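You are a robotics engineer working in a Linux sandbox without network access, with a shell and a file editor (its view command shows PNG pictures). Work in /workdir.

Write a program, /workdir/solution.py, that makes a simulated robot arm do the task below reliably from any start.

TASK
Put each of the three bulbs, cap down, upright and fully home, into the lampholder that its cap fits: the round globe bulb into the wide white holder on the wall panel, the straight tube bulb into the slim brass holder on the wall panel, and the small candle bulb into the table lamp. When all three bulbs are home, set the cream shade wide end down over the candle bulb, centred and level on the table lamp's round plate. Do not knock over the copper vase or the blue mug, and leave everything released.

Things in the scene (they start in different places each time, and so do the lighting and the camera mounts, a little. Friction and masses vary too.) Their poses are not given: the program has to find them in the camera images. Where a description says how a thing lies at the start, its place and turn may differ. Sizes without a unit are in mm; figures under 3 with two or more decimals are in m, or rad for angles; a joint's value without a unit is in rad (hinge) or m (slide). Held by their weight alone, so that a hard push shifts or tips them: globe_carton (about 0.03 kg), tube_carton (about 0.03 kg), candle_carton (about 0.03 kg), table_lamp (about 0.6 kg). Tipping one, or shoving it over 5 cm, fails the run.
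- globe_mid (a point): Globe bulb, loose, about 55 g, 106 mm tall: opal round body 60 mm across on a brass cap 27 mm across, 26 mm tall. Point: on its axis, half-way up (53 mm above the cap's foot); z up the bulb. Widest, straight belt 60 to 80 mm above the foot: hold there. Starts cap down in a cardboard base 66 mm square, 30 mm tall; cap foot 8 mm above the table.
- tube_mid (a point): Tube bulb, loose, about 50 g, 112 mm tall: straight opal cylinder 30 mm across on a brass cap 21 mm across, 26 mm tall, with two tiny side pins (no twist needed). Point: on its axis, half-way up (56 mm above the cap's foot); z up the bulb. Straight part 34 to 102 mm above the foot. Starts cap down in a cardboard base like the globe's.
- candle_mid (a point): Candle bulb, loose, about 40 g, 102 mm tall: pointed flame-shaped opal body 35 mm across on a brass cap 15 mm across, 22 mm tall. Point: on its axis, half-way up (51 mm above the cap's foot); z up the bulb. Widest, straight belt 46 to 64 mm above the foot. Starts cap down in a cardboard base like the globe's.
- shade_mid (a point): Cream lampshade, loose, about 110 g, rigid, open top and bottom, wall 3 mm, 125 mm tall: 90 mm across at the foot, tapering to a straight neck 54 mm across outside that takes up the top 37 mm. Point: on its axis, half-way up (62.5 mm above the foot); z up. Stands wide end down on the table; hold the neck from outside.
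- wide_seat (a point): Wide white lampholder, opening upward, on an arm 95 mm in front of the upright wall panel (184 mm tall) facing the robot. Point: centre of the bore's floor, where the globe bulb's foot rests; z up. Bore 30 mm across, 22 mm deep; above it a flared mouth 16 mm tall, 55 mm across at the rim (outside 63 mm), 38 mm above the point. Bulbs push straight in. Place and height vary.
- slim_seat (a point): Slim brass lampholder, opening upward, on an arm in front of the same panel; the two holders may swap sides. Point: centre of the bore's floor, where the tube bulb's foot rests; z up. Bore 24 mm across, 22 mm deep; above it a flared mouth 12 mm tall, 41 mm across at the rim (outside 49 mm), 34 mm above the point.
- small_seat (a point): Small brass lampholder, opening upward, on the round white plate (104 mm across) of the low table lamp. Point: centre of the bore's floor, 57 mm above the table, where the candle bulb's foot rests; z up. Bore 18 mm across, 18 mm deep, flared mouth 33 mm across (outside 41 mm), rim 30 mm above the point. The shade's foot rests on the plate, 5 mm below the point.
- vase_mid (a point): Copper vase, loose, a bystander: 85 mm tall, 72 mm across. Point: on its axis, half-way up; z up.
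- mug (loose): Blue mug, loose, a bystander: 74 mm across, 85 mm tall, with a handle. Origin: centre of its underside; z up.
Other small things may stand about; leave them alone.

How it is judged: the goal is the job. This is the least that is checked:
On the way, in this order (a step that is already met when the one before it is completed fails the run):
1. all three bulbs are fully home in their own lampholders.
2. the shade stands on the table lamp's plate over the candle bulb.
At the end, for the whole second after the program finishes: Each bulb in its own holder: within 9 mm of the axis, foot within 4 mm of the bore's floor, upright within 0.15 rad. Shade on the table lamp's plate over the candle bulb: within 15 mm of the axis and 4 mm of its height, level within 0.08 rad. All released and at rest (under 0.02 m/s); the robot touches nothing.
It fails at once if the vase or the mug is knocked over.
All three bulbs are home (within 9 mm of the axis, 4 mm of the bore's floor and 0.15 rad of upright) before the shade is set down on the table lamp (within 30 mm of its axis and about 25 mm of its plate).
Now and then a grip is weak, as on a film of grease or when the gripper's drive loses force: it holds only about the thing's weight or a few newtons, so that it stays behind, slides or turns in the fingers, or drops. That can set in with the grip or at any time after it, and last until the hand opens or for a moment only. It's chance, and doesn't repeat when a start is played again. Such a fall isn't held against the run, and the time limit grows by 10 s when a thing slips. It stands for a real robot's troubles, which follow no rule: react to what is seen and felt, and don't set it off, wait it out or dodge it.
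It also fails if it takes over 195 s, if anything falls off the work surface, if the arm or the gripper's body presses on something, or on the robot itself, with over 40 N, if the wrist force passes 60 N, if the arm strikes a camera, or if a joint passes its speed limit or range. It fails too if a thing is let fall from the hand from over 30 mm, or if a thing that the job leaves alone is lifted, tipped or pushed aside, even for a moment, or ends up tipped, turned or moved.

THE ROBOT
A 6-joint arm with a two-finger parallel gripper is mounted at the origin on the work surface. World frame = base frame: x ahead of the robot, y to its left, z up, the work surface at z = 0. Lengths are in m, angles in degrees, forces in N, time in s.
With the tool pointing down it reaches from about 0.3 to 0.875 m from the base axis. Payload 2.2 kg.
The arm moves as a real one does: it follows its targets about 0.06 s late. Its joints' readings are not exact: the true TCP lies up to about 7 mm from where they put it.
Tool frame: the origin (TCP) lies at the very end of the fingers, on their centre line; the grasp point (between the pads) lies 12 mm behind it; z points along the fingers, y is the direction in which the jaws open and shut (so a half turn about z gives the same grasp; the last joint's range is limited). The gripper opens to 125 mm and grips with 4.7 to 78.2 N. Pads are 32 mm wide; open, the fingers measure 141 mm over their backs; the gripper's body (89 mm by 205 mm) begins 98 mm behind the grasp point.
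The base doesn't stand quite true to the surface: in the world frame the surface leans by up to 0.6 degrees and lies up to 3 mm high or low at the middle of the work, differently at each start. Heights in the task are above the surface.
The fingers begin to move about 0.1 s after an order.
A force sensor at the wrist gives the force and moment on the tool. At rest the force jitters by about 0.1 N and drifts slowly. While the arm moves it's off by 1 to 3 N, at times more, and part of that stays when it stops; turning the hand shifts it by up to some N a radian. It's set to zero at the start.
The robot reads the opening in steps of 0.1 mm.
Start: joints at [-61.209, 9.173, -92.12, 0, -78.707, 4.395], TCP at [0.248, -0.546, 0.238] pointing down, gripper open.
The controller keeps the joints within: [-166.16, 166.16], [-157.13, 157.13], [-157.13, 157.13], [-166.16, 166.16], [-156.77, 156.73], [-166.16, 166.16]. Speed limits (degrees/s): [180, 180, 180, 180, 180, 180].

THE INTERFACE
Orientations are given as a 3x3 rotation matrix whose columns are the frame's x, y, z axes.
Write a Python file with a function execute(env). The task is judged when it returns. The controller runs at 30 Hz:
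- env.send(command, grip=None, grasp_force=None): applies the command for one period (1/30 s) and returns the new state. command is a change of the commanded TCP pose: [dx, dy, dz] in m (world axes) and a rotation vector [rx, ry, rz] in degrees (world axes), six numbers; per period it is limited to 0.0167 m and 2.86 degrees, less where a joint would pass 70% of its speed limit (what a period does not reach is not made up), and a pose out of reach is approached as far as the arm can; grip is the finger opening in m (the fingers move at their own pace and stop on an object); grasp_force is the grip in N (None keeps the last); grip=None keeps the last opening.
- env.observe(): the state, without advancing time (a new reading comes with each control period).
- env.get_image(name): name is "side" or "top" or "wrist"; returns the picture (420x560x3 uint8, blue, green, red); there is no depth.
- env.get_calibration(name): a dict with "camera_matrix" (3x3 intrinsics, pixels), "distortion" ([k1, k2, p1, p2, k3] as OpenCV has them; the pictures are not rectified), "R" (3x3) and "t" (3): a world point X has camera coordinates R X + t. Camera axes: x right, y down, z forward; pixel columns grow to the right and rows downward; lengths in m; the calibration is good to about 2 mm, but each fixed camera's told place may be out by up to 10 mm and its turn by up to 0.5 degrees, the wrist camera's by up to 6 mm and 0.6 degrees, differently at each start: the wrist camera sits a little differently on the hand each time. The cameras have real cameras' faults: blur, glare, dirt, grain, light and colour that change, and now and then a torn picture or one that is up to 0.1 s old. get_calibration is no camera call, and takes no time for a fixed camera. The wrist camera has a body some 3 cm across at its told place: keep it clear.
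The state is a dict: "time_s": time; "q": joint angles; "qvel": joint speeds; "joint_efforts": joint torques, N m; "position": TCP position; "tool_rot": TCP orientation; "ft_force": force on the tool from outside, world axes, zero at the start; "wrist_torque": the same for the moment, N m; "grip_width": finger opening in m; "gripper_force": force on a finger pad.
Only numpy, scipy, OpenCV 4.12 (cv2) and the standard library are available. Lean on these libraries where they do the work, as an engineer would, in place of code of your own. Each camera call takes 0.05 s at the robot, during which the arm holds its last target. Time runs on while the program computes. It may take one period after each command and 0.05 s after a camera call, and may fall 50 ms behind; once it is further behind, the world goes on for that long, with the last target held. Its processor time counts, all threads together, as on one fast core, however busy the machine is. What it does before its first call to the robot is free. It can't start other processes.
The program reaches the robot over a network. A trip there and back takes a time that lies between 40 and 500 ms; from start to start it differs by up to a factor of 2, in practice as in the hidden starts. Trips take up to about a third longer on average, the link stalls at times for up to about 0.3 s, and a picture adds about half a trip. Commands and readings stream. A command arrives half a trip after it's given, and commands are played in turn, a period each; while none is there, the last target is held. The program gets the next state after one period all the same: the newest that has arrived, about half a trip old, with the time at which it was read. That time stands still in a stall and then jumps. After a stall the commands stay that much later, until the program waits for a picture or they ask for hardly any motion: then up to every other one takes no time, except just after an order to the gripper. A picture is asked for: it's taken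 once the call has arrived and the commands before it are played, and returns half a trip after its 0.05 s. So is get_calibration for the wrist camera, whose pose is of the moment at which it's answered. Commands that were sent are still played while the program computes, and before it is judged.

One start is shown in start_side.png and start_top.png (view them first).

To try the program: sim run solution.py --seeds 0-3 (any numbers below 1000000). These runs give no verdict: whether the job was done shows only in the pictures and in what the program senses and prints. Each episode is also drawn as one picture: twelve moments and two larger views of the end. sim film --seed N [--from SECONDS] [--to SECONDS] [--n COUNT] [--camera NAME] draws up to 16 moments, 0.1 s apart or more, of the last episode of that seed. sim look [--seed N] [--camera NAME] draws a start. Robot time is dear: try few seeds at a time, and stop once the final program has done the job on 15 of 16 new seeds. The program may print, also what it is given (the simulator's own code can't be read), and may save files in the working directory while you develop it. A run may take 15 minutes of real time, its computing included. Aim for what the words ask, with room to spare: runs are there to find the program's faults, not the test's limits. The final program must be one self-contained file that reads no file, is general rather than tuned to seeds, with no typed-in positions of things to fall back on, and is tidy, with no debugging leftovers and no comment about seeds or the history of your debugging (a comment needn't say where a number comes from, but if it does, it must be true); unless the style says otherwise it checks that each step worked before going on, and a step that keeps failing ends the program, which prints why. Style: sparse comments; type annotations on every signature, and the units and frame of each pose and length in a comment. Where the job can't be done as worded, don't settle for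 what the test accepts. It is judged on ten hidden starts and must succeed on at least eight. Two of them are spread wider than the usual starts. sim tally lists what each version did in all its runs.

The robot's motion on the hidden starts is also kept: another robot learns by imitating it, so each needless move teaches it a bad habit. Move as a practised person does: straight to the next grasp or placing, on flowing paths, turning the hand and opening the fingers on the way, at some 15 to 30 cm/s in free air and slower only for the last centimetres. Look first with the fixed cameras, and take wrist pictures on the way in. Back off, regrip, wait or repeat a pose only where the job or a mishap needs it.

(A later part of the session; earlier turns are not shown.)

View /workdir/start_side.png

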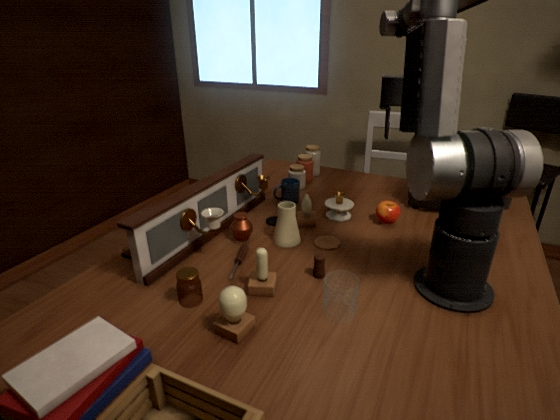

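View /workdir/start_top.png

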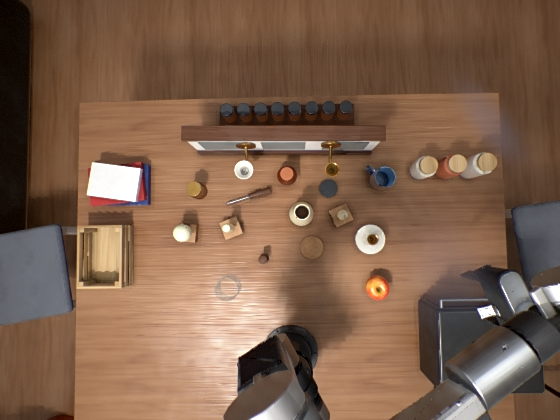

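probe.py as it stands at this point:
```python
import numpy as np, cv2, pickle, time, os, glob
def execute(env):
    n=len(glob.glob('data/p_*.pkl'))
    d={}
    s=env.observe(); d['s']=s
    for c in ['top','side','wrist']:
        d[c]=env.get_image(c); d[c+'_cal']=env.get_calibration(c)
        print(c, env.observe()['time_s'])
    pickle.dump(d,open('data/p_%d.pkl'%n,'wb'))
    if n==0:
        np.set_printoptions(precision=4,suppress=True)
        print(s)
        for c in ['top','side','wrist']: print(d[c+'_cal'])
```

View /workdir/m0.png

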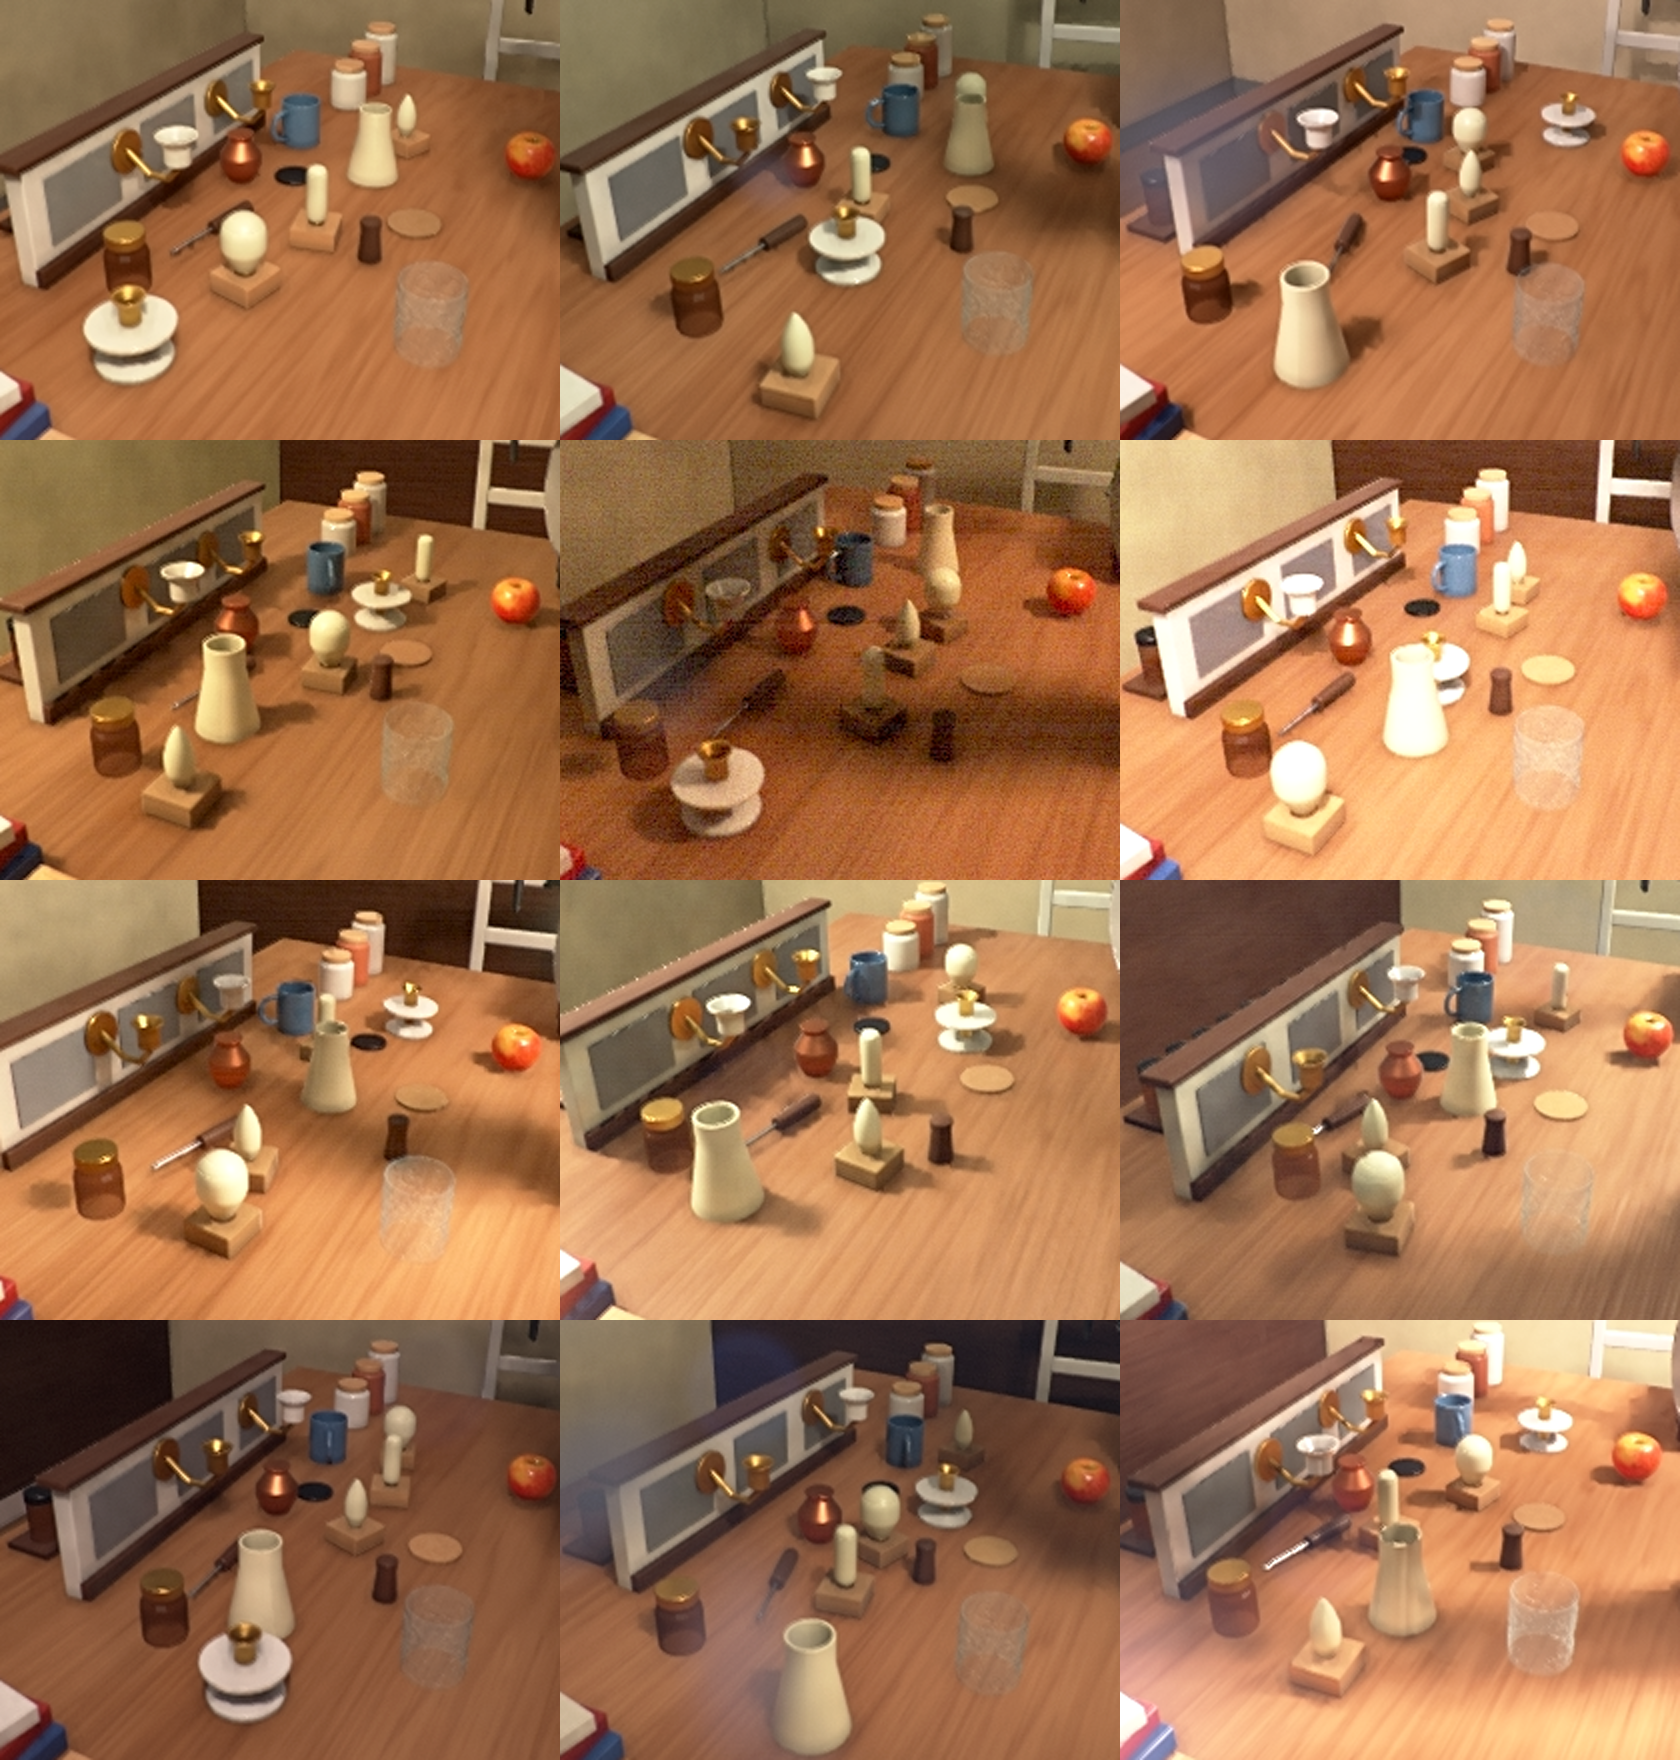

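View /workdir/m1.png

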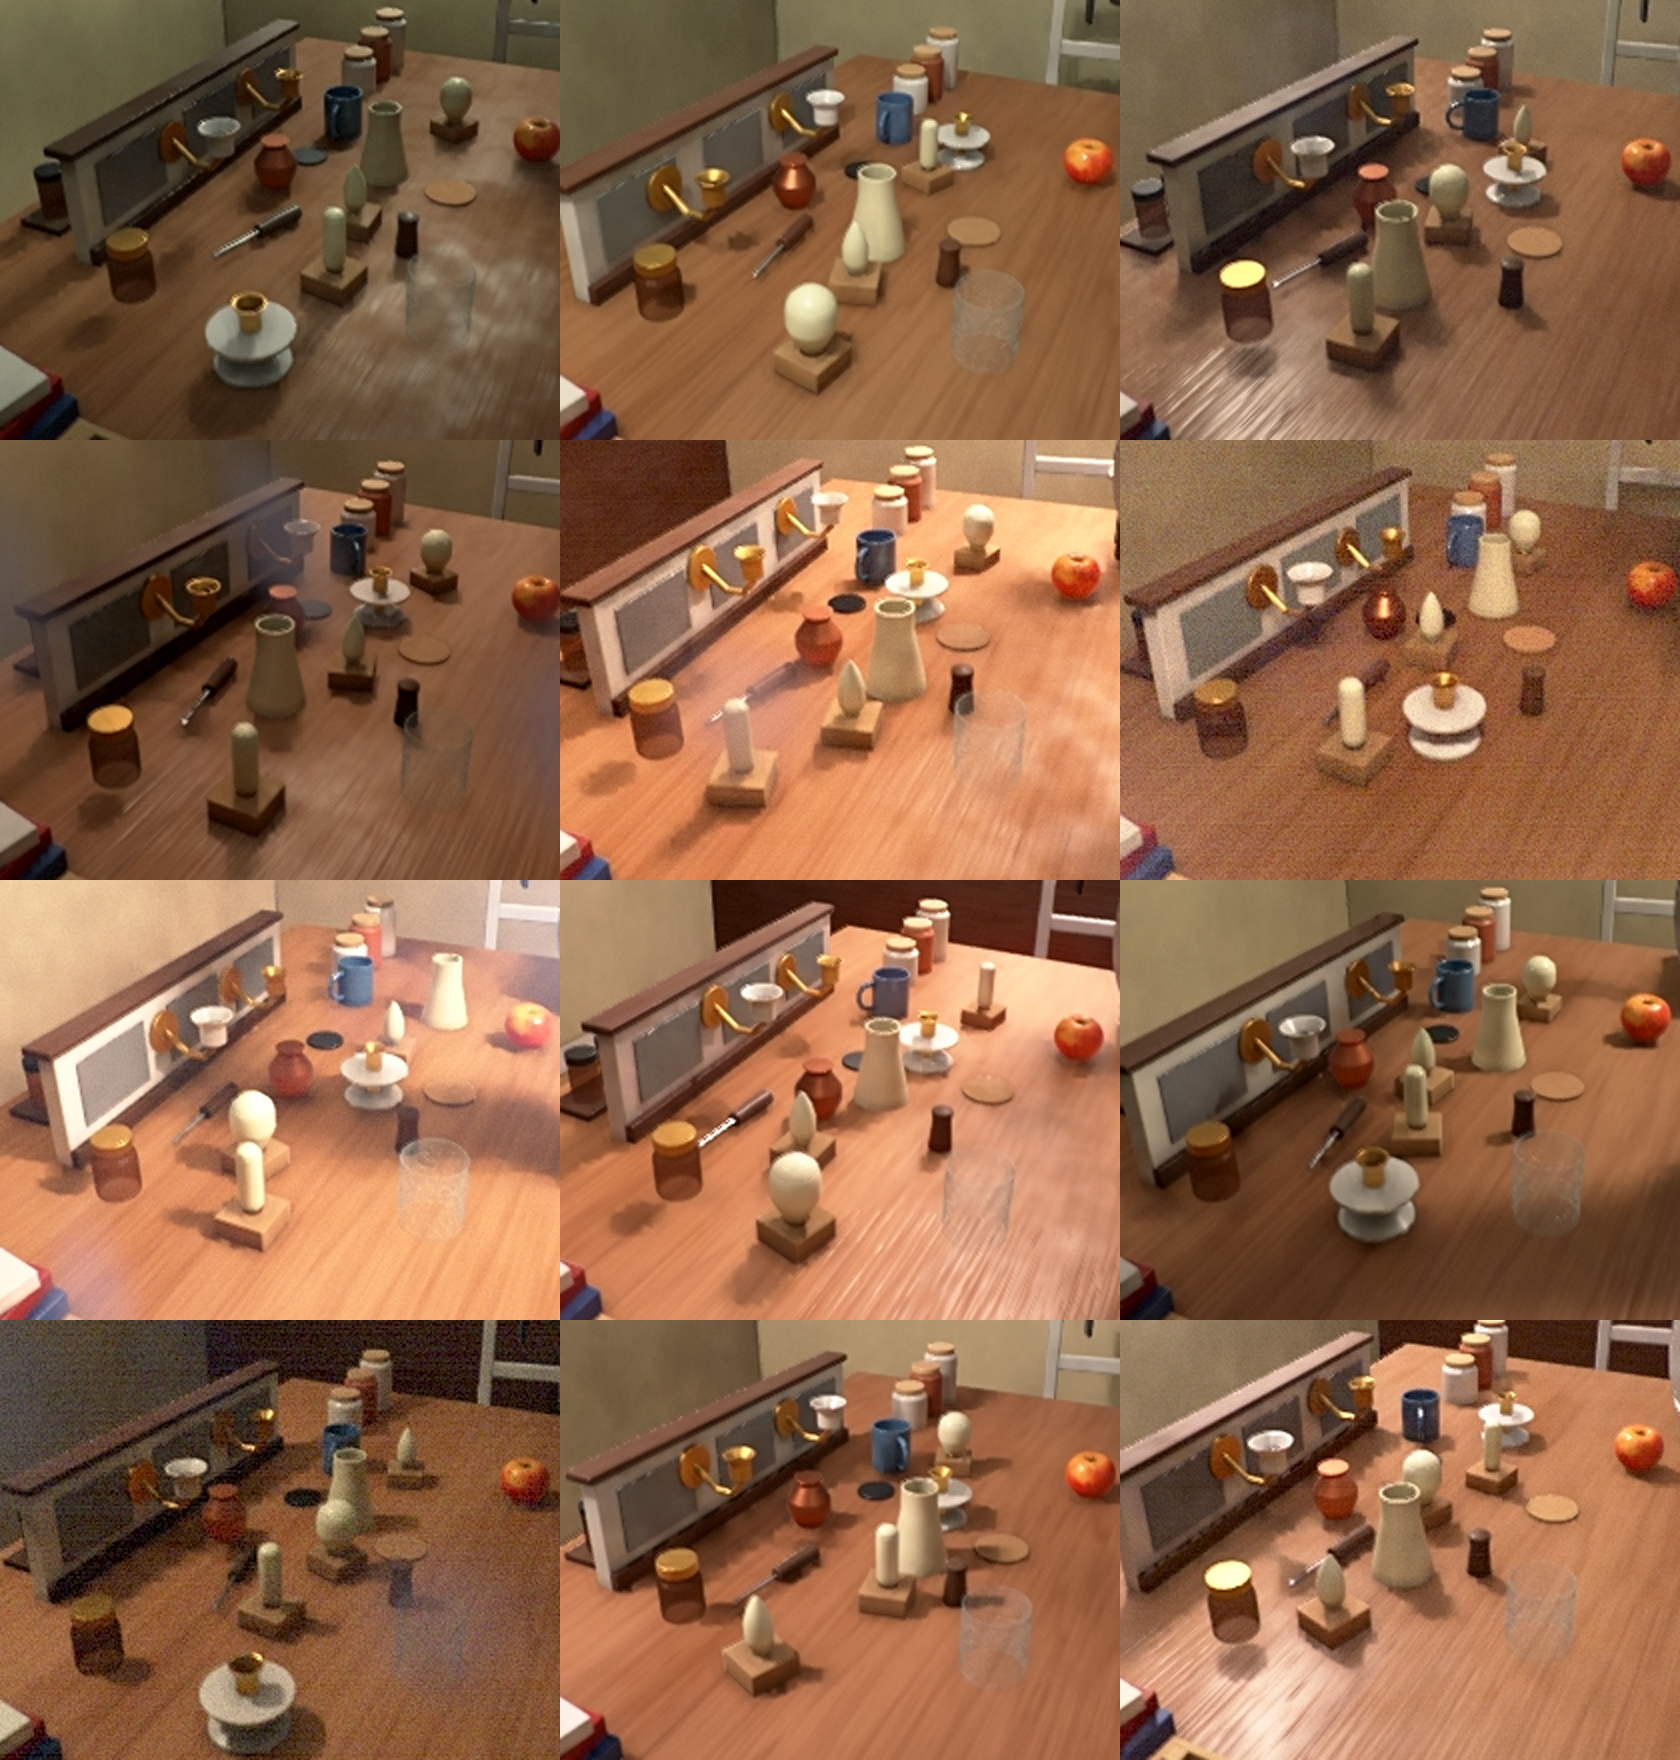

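```bash
cd /workdir; rm data/*; cat > probe.py <<'E'
import numpy as np, cv2, pickle, time, os, glob
def execute(env):
    d={}
    d['s']=env.observe()
    for c in ['top','side']:
        d[c]=env.get_image(c); d[c+'_cal']=env.get_calibration(c)
    d['wrist']=env.get_image('wrist')
    d['s1']=env.observe()
    n='%08d'%(abs(d['top_cal']['t'].sum())*1e7%1e8)
    pickle.dump(d,open('data/p_%s.pkl'%n,'wb'))
    print(n, d['s1']['time_s'], d['s']['position'].round(4), d['s1']['position'].round(4))
E
time sim run probe.py --seeds 0-31 > probe.log; grep -v peaks probe.log | grep -v printed | paste - - | head -40; ls data | wc -l
```

```text
seed 0: ran (3.19 s)	    17080391 1.6667 [ 0.2483 -0.5452  0.2345] [ 0.2483 -0.5452  0.2345]
seed 1: ran (2.54 s)	    17391327 1.1167 [ 0.2482 -0.5452  0.2345] [ 0.2482 -0.5453  0.2346]
seed 2: ran (3.26 s)	    17181806 1.7417 [ 0.2461 -0.541   0.2294] [ 0.2459 -0.5409  0.2292]
seed 3: ran (2.44 s)	    17198990 1.0417 [ 0.246  -0.5409  0.2294] [ 0.2459 -0.5407  0.2291]
seed 4: ran (2.83 s)	    17351916 1.3333 [ 0.2462 -0.5415  0.2328] [ 0.2461 -0.5415  0.2328]
seed 5: ran (3.22 s)	    17068984 1.7167 [ 0.246  -0.541   0.2294] [ 0.2459 -0.5409  0.2292]
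seed 6: ran (3.24 s)	    17120877 1.7333 [ 0.2459 -0.5409  0.2294] [ 0.2458 -0.5408  0.2292]
seed 7: ran (2.55 s)	    16968158 1.125 [ 0.2463 -0.5414  0.2328] [ 0.2463 -0.5414  0.2328]
seed 8: ran (3.15 s)	    16946878 1.675 [ 0.2486 -0.5458  0.2383] [ 0.2486 -0.5458  0.2383]
seed 9: ran (3.02 s)	    17534519 1.55 [ 0.2459 -0.541   0.2294] [ 0.2458 -0.5408  0.2292]
seed 10: ran (2.82 s)	    17074709 1.35 [ 0.2487 -0.5459  0.2383] [ 0.2486 -0.5459  0.2383]
seed 11: ran (2.78 s)	    17389520 1.275 [ 0.2484 -0.5453  0.2345] [ 0.2483 -0.5454  0.2345]
seed 12: ran (3.18 s)	    17097456 1.6583 [ 0.246  -0.5409  0.2294] [ 0.2458 -0.5408  0.2291]
seed 13: ran (2.64 s)	    17568357 1.1833 [ 0.2459 -0.5409  0.2294] [ 0.2458 -0.5408  0.2292]
seed 14: ran (2.57 s)	    16947424 1.1083 [ 0.2462 -0.5413  0.2328] [ 0.2461 -0.5414  0.2328]
seed 15: ran (2.75 s)	    17290972 1.3167 [ 0.2463 -0.5414  0.2328] [ 0.2462 -0.5414  0.2328]
seed 16: ran (2.67 s)	    17510419 1.2333 [ 0.2461 -0.5414  0.2328] [ 0.2461 -0.5414  0.2328]
seed 17: ran (3.07 s)	    17243434 1.5833 [ 0.246  -0.5409  0.2294] [ 0.2459 -0.5408  0.2292]
seed 18: ran (3.18 s)	    17179711 1.6833 [ 0.2461 -0.541   0.2294] [ 0.246  -0.5409  0.2292]
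seed 19: ran (2.7 s)	    17261699 1.2667 [ 0.2484 -0.5451  0.2345] [ 0.2484 -0.5452  0.2345]
seed 20: ran (2.59 s)	    17013406 1.1667 [ 0.2486 -0.5458  0.2383] [ 0.2486 -0.5458  0.2383]
seed 21: ran (2.73 s)	    17381758 1.2917 [ 0.2482 -0.5452  0.2345] [ 0.2482 -0.5453  0.2345]
seed 22: ran (2.48 s)	    17121770 1.075 [ 0.2459 -0.541   0.2294] [ 0.2458 -0.5408  0.2291]
seed 23: ran (2.45 s)	    17163062 1.0333 [ 0.2459 -0.541   0.2294] [ 0.2458 -0.5408  0.2291]
seed 24: ran (2.88 s)	    17283112 1.4333 [ 0.2487 -0.5457  0.2383] [ 0.2487 -0.5458  0.2383]
seed 25: ran (3.19 s, 0.05 s of it while the program computed)	    17208215 1.6583 [ 0.2459 -0.541   0.2294] [ 0.2457 -0.5408  0.2292]
seed 26: ran (2.58 s)	    17264226 1.1417 [ 0.2459 -0.541   0.2294] [ 0.2458 -0.5408  0.2292]
seed 27: ran (2.6 s)	    17168858 1.1833 [ 0.2462 -0.5413  0.2328] [ 0.2462 -0.5413  0.2328]
seed 28: ran (3.08 s, 0.06 s of it while the program computed)	    17574115 1.5833 [ 0.2463 -0.5414  0.2328] [ 0.2462 -0.5414  0.2328]
seed 29: ran (3.02 s)	    17363667 1.5417 [ 0.2461 -0.5414  0.2329] [ 0.2461 -0.5414  0.2329]
seed 30: ran (2.54 s)	    17011793 1.1167 [ 0.246  -0.5409  0.2294] [ 0.2459 -0.5408  0.2292]
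seed 31: ran (2.97 s)	    17126772 1.5 [ 0.2484 -0.5451  0.2345] [ 0.2484 -0.5452  0.2345]
32 run	
32

real	1m52.894s
user	0m0.049s
sys	0m0.004s
```

```bash
cd /workdir; cat > common.py <<'E'
import numpy as np, cv2, pickle, re, os
np.set_printoptions(precision=4,suppress=True,linewidth=160)
def load(s): return pickle.load(open(f'/workdir/data/s{s}.pkl','rb'))
def ray(cal,uv):
    n=cv2.undistortPoints(np.array([[uv]],float),cal['camera_matrix'],cal['distortion'])[0,0]
    return -cal['R'].T@cal['t'], cal['R'].T@np.array([*n,1])
def back(cal,uv,z):
    c,d=ray(cal,uv); return c+d*(z-c[2])/d[2]
def tri(c1,uv1,c2,uv2):
    a,u=ray(c1,uv1); b,v=ray(c2,uv2)
    s=np.linalg.lstsq(np.c_[u,-v],b-a,rcond=None)[0]
    return (a+u*s[0]+b+v*s[1])/2, np.linalg.norm(a+u*s[0]-b-v*s[1])
E
python3 - <<'E'
import re,os
from common import *
t=open('probe.log').read()
for s,n in re.findall(r'seed (\d+):.*?printed:\s+(\d+)',t,re.S): os.rename(f'data/p_{n}.pkl',f'data/s{s}.pkl')
d=load(0)
T=lambda x,y:(150+(x+.5)/2-.5,95+(y+.5)/2-.5); S=lambda x,y:(130+(x+.5)/2-.5,135+(y+.5)/2-.5)
for n,a,b in [('wide',(173,136),(176,135)),('slim',(336,129),(262,85)),('lamp',(29,213),(128,291)),('globe',(132,238),(244,237)),('tube',(224,252),(317,168)),('shade',(368,248),(375,107)),('candle',(440,256),(407,100)),('pL',(38,58),(0,150)),('pR',(451,38),(250,35))]:
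    print(n,tri(d['top_cal'],T(*a),d['side_cal'],S(*b)))
for c in ['top_cal','side_cal']: print(-d[c]['R'].T@d[c]['t'])
im=np.vstack([np.hstack([cv2.resize(load(i*4+j)['wrist'],None,fx=.8,fy=.8) for j in range(4)]) for i in range(4)]); cv2.imwrite('m0.png',im)
print(np.abs(d['top'].astype(int)-cv2.imread('looks/top_0.png')).mean())
E
```

View /workdir/m0.png

```text
wide (array([0.6612, 0.1298, 0.1517]), np.float64(0.011628107331241666))
slim (array([ 0.6727, -0.1343,  0.1394]), np.float64(0.010436505873435276))
lamp (array([0.5458, 0.387 , 0.0854]), np.float64(0.010545090092341582))
globe (array([0.5012, 0.2124, 0.0736]), np.float64(0.011347285101827758))
tube (array([0.4749, 0.0525, 0.1084]), np.float64(0.009436037213978126))
shade (array([ 0.4807, -0.1844,  0.1173]), np.float64(0.00503080350418737))
candle (array([ 0.4672, -0.3096,  0.0896]), np.float64(0.004681615957834354))
pL (array([0.7797, 0.3362, 0.1888]), np.float64(0.017562247490482494))
pR (array([ 0.8133, -0.3236,  0.1601]), np.float64(0.018046157664225765))
[ 0.4343 -0.0302  1.245 ]
[0.0534 0.9178 0.5855]
1.0411692176870748
```

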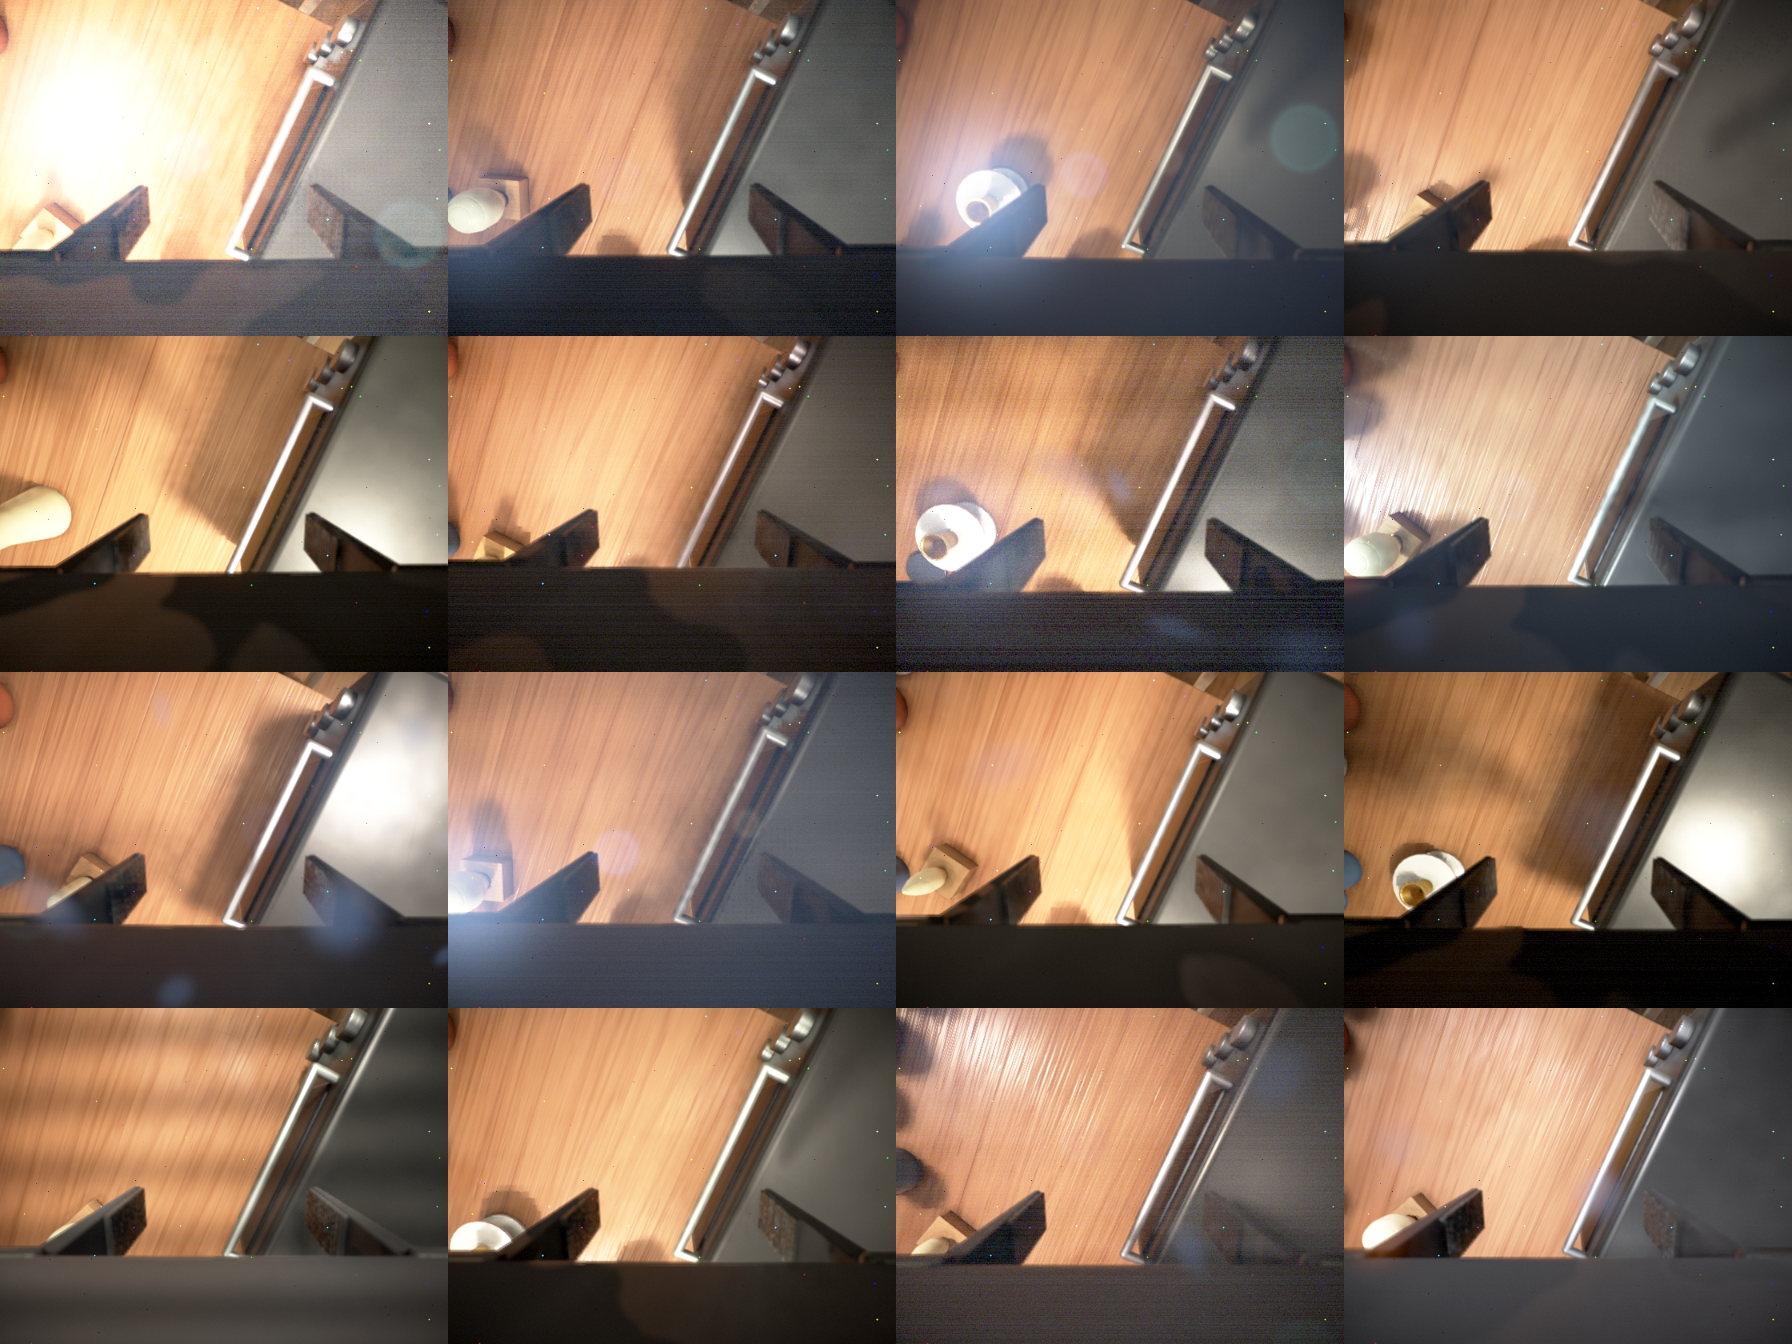

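```bash
cd /workdir; python3 - <<'E'
from common import *
d=load(3)
T=lambda x,y:(150+(x+.5)/2-.5,95+(y-440+.5)/2-.5); S=lambda x,y:(130+(x+.5)/2-.5,135+(y-440+.5)/2-.5)
for n,a,b in [('wide',(217,568),(182,568)),('slim',(346,569),(253,537)),('lamp',(396,697),(382,574)),('globe',(258,698),(330,630)),('tube',(481,717),(425,538)),('shade',(157,652),(224,642)),('candle',(68,677),(178,745))]:
    print(n,tri(d['top_cal'],T(*a),d['side_cal'],S(*b)))
E
```

```text
wide (array([0.6533, 0.0906, 0.1732]), np.float64(0.0045009469311882745))
slim (array([ 0.6573, -0.1204,  0.1569]), np.float64(0.0008134459858219721))
lamp (array([ 0.4524, -0.2159,  0.0892]), np.float64(0.0021437307585947304))
globe (array([0.4449, 0.0211, 0.0848]), np.float64(0.0014533135938653526))
tube (array([ 0.4209, -0.3545,  0.118 ]), np.float64(0.0006882743837917716))
shade (array([0.5191, 0.192 , 0.1259]), np.float64(0.0054808341020067645))
candle (array([0.4777, 0.3575, 0.0775]), np.float64(0.010546147085676867))
```

```bash
cd /workdir; cat > probe2.py <<'E'
import numpy as np, cv2, pickle
from scipy.spatial.transform import Rotation as Ro
def execute(env):
    s=env.observe(); cal=env.get_calibration('wrist')
    P=s['position'].copy(); R=s['tool_rot'].copy(); log=[]; pics=[]
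    R0=np.diag([1.,-1,-1])
    def go(p,grip,T=None,Rt=R0):
        nonlocal P,R
        p=np.array(p); T=T or max(.6,np.linalg.norm(p-P)/.17); n=int(T*30); p0=P.copy(); rv=Ro.from_matrix(Rt@R.T).as_rotvec(degrees=True); u0=0
        for i in range(1,n+5):
            t=min(i/n,1); u=t**3*(10-15*t+6*t*t)
            s=env.send([*((p-p0)*(u-u0)),*(rv*(u-u0))],grip,10); P=p0+(p-p0)*u; u0=u; log.append((P.copy(),s))
        R=Rt
    def pic(n):
        im=env.get_image('wrist'); s=env.observe(); pics.append((n,im,s,P.copy(),len(log))); print(n,s['time_s'],(s['position']-P).round(4),s['tool_rot'][:,2].round(4),s['tool_rot'][:,0].round(4),s['grip_width'],s['ft_force'].round(2))
    go([.421,-.354,.24],.07); pic('tube'); pic('tube')
    go([.421,-.354,.15],.06); pic('tube')
    go([.452,-.216,.20],.03); pic('lamp')
    go([.43,-.216,.13],.03); pic('lamp')
    go([.62,-.12,.24],.03); pic('slim')
    go([.657,-.12,.20],.06); pic('slim')
    go([.64,.09,.22],.06); pic('wide')
    go([.445,.02,.2],.125); pic('globe')
    go([.445,.02,.15],.09); pic('globe')
    go([.519,.192,.2],.09); pic('shade')
    go([.478,.357,.16],.065); pic('candle')
    go([.37,.357,.13],.065); pic('candle')
    pickle.dump(dict(log=log,pics=pics,cal=cal,s0=log[0][1]),open('data/m3.pkl','wb'))
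E
sim run probe2.py --seeds 3; python3 - <<'E'
from common import *
d=pickle.load(open('data/m3.pkl','rb'))
ims=[p[1] for p in d['pics'][1:]]
cv2.imwrite('m0.png',np.vstack([np.hstack(ims[i*3:i*3+3]) for i in range(4)]))
for P,s in d['log'][:150:3]: print(round(s['time_s'],3),P,s['position'],s['ft_force'],s['grip_width'])
E
```

View /workdir/m0.png

```text
seed 3: ran (19.67 s)
  peaks (forces smoothed over 0.04 s; joint_speed as a share of its limit): {'wrist_N': 4.39, 'joint_speed': 0.28}
  printed:
    tube 2.1583 [ 0.0018 -0.0053  0.0091] [ 0.0163 -0.0014 -0.9999] [9.999e-01 8.000e-04 1.630e-02] 0.069992 [-0.43  0.11 -0.7 ]
    tube 2.5583 [ 0.0019 -0.0054  0.0091] [ 0.0163 -0.0013 -0.9999] [9.999e-01 8.000e-04 1.630e-02] 0.069992 [-0.46  0.01 -0.63]
    tube 3.7083 [ 0.002  -0.0056  0.0094] [ 0.0168 -0.0011 -0.9999] [9.999e-01 1.000e-04 1.680e-02] 0.060008 [-0.48  0.09 -0.43]
    lamp 5.1333 [ 0.0019 -0.0058  0.0092] [ 0.0167 -0.0016 -0.9999] [9.999e-01 2.000e-04 1.670e-02] 0.029952 [-0.26 -0.06 -0.52]
    lamp 6.2583 [ 0.0013 -0.0056  0.0086] [ 0.0154 -0.001  -0.9999] [ 9.999e-01 -1.000e-04  1.540e-02] 0.029952 [-0.12  0.28 -0.25]
    slim 8.15 [ 0.0017 -0.005   0.0083] [ 1.500e-02 -7.000e-04 -9.999e-01] [9.999e-01 9.000e-04 1.500e-02] 0.029952 [-0.38 -0.12 -0.57]
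    slim 9.3 [ 0.002  -0.0057  0.0097] [ 0.0169 -0.0014 -0.9999] [9.999e-01 2.000e-04 1.690e-02] 0.060008 [-0.64  0.   -0.4 ]
    wide 11.0417 [ 0.0018 -0.0056  0.009 ] [ 0.0164 -0.0017 -0.9999] [9.999e-01 5.000e-04 1.640e-02] 0.060008 [-0.43 -0.08 -0.52]
    globe 12.7667 [ 0.0024 -0.0056  0.0093] [ 0.0174 -0.0012 -0.9998] [9.998e-01 1.000e-04 1.740e-02] 0.12500799999999998 [-0.26 -0.02 -0.3 ]
    globe 13.8667 [ 0.0014 -0.0056  0.0084] [ 0.0152 -0.0012 -0.9999] [9.999e-01 4.000e-04 1.520e-02] 0.08996 [-0.24 -0.11 -0.25]
    shade 15.5583 [ 0.0017 -0.0051  0.009 ] [ 0.0162 -0.0013 -0.9999] [0.9999 0.0011 0.0162] 0.08996 [-0.4   0.11 -0.66]
    candle 17.1083 [ 0.0017 -0.0058  0.0088] [ 0.0162 -0.002  -0.9999] [9.999e-01 6.000e-04 1.620e-02] 0.065 [-0.27  0.23 -0.48]
    candle 18.2583 [ 0.0024 -0.0051  0.0094] [ 1.740e-02 -5.000e-04 -9.998e-01] [9.998e-01 4.000e-04 1.740e-02] 0.065 [ 0.03  0.28 -0.54]
seed 3 drawn, picture: /workdir/pics/film_37_3.png
1 run
0.15 [ 0.246  -0.5409  0.2294] [ 0.246  -0.5409  0.2294] [-0.1734 -0.0655  0.0157] 0.12500799999999998
0.258 [ 0.2471 -0.5397  0.2295] [ 0.2458 -0.5406  0.2289] [-0.43    0.2636 -0.825 ] 0.12500799999999998
0.358 [ 0.2512 -0.5354  0.2297] [ 0.246  -0.5409  0.2293] [-0.1551 -0.1078 -0.1789] 0.12500799999999998
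0.45 [ 0.2594 -0.5266  0.2302] [ 0.2459 -0.5406  0.229 ] [-0.3132  0.1481 -0.7644] 0.123968
0.533 [ 0.272  -0.5131  0.231 ] [ 0.2459 -0.5408  0.2296] [-0.6313 -0.258  -1.0053] 0.10795199999999999
0.658 [ 0.2887 -0.4953  0.232 ] [ 0.2505 -0.5397  0.2346] [-0.9349 -0.52   -0.4066] 0.076856
0.758 [ 0.3084 -0.4743  0.2332] [ 0.2595 -0.5332  0.2386] [-1.1388 -0.9918  0.1727] 0.070824
0.85 [ 0.3299 -0.4513  0.2345] [ 0.2704 -0.5212  0.2392] [-0.9482  0.9052 -1.1323] 0.07009599999999999
0.95 [ 0.3516 -0.4281  0.2358] [ 0.2862 -0.5041  0.2403] [-0.7351 -0.4533 -0.8435] 0.069992
1.058 [ 0.372  -0.4063  0.237 ] [ 0.3073 -0.4817  0.242 ] [-0.5269  0.281  -1.5015] 0.069992
1.15 [ 0.3898 -0.3873  0.2381] [ 0.3272 -0.4605  0.2434] [-0.7731  0.2512 -0.7594] 0.069992
1.25 [ 0.4039 -0.3723  0.239 ] [ 0.3494 -0.4371  0.2449] [-0.4974 -0.1565  0.1162] 0.069992
1.358 [ 0.4136 -0.3619  0.2396] [ 0.3723 -0.413   0.2464] [-0.2383 -0.4222  0.5749] 0.069992
1.45 [ 0.419  -0.3562  0.2399] [ 0.3894 -0.395   0.2474] [ 1.1749  0.2749 -0.2631] 0.069992
1.55 [ 0.4209 -0.3542  0.24  ] [ 0.4045 -0.3792  0.2483] [ 0.5522 -0.2031 -0.6636] 0.069992
1.625 [ 0.421 -0.354  0.24 ] [ 0.4128 -0.3703  0.2485] [-0.1002  0.5414 -0.0008] 0.069992
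1.742 [ 0.421 -0.354  0.24 ] [ 0.4203 -0.3615  0.2483] [ 0.7767  0.1437 -0.1954] 0.069992
2.658 [ 0.421  -0.354   0.2368] [ 0.4229 -0.3594  0.2491] [-0.4605 -0.0247 -0.6386] 0.069992
2.767 [ 0.421  -0.354   0.2211] [ 0.4229 -0.3594  0.2491] [-0.5015  0.0151 -0.6797] 0.069992
2.867 [ 0.421 -0.354  0.195] [ 0.4228 -0.3595  0.2491] [-0.3451 -0.0361 -0.6657] 0.069992
2.95 [ 0.421  -0.354   0.1689] [ 0.4237 -0.3603  0.2482] [-0.9051  0.0805  1.4476] 0.064064
3.05 [ 0.421  -0.354   0.1532] [ 0.4255 -0.3616  0.2344] [-0.2135 -0.7364  2.1973] 0.060528
3.15 [ 0.421 -0.354  0.15 ] [ 0.4238 -0.3603  0.2059] [-1.1198  0.4689 -0.4997] 0.060112
3.225 [ 0.421 -0.354  0.15 ] [ 0.4226 -0.3593  0.1839] [-0.3414 -0.5189 -1.6731] 0.060008
3.775 [ 0.4211 -0.3534  0.1502] [ 0.4228 -0.3594  0.1591] [-0.5511  0.253  -0.8291] 0.060008
3.892 [ 0.4226 -0.3468  0.1526] [ 0.423  -0.3595  0.1593] [-0.4291  0.2135 -0.4565] 0.060008
3.983 [ 0.4264 -0.3301  0.1587] [ 0.4229 -0.3594  0.1592] [-0.6208  0.1782 -0.7571] 0.060008
4.075 [ 0.4321 -0.3046  0.1679] [ 0.4229 -0.3595  0.1596] [-0.847  -0.1965 -1.0373] 0.056887999999999994
4.183 [ 0.4387 -0.2751  0.1786] [ 0.425  -0.3544  0.1626] [-0.2103 -2.1144 -1.5341] 0.035359999999999996
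4.267 [ 0.4449 -0.2476  0.1885] [ 0.4275 -0.3395  0.1673] [-0.1986 -1.5719 -1.5061] 0.030888
4.367 [ 0.4494 -0.2276  0.1958] [ 0.4336 -0.3139  0.1768] [-0.5386 -1.5926 -0.739 ] 0.03016
4.483 [ 0.4516 -0.2178  0.1994] [ 0.4422 -0.2787  0.1903] [-0.4332  0.9561 -0.1874] 0.030056
4.583 [ 0.452 -0.216  0.2  ] [ 0.449  -0.2507  0.2009] [0.1188 1.5841 0.3534] 0.029952
4.683 [ 0.452 -0.216  0.2  ] [ 0.454  -0.2307  0.2084] [0.2205 1.6725 0.3162] 0.029952
5.208 [ 0.4517 -0.216   0.1992] [ 0.4539 -0.2218  0.2091] [-0.3145 -0.0081 -0.6556] 0.029952
5.308 [ 0.449  -0.216   0.1906] [ 0.4537 -0.2218  0.2091] [-0.3426  0.1019 -0.6241] 0.029952
5.4 [ 0.4433 -0.216   0.1722] [ 0.4537 -0.2218  0.2091] [-0.3643  0.1004 -0.5586] 0.029952
5.5 [ 0.4366 -0.216   0.1509] [ 0.4536 -0.2218  0.2089] [ 0.0827 -0.02    0.0622] 0.029952
5.592 [ 0.4317 -0.216   0.1353] [ 0.4528 -0.2222  0.2042] [0.5579 0.0574 1.6995] 0.029952
5.7 [ 0.43   -0.216   0.1301] [ 0.4467 -0.2219  0.1856] [-0.623   0.9318  1.1236] 0.029952
5.808 [ 0.43  -0.216  0.13 ] [ 0.4374 -0.2213  0.1609] [-0.7672  0.1535 -1.3446] 0.029952
6.292 [ 0.43  -0.216  0.13 ] [ 0.4314 -0.2217  0.1387] [-0.5205  0.0786 -0.3046] 0.029952
6.392 [ 0.4314 -0.2153  0.1308] [ 0.4314 -0.2217  0.1387] [-0.4545  0.179  -0.5986] 0.029952
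6.458 [ 0.4367 -0.2126  0.1339] [ 0.4315 -0.2217  0.1388] [-0.4024  0.0741 -0.5455] 0.029952
6.6 [ 0.4474 -0.2072  0.14  ] [ 0.4317 -0.2218  0.1391] [-0.7081  0.1496 -0.4618] 0.029952
6.7 [ 0.4634 -0.1991  0.1493] [ 0.4345 -0.2211  0.1409] [-1.3499  0.0739 -0.9737] 0.029952
6.792 [ 0.4842 -0.1886  0.1614] [ 0.4399 -0.2183  0.1444] [-1.5949 -0.5928 -1.5369] 0.029952
6.9 [ 0.5081 -0.1765  0.1752] [ 0.452  -0.2127  0.1506] [ 2.7925  0.2934 -0.8183] 0.029952
6.975 [ 0.5335 -0.1637  0.1899] [ 0.4583 -0.2076  0.1547] [-2.4353 -0.6317 -2.2585] 0.029952
7.083 [ 0.5581 -0.1513  0.2042] [ 0.4803 -0.1968  0.1671] [-0.2293 -0.8459 -0.6308] 0.029952
```

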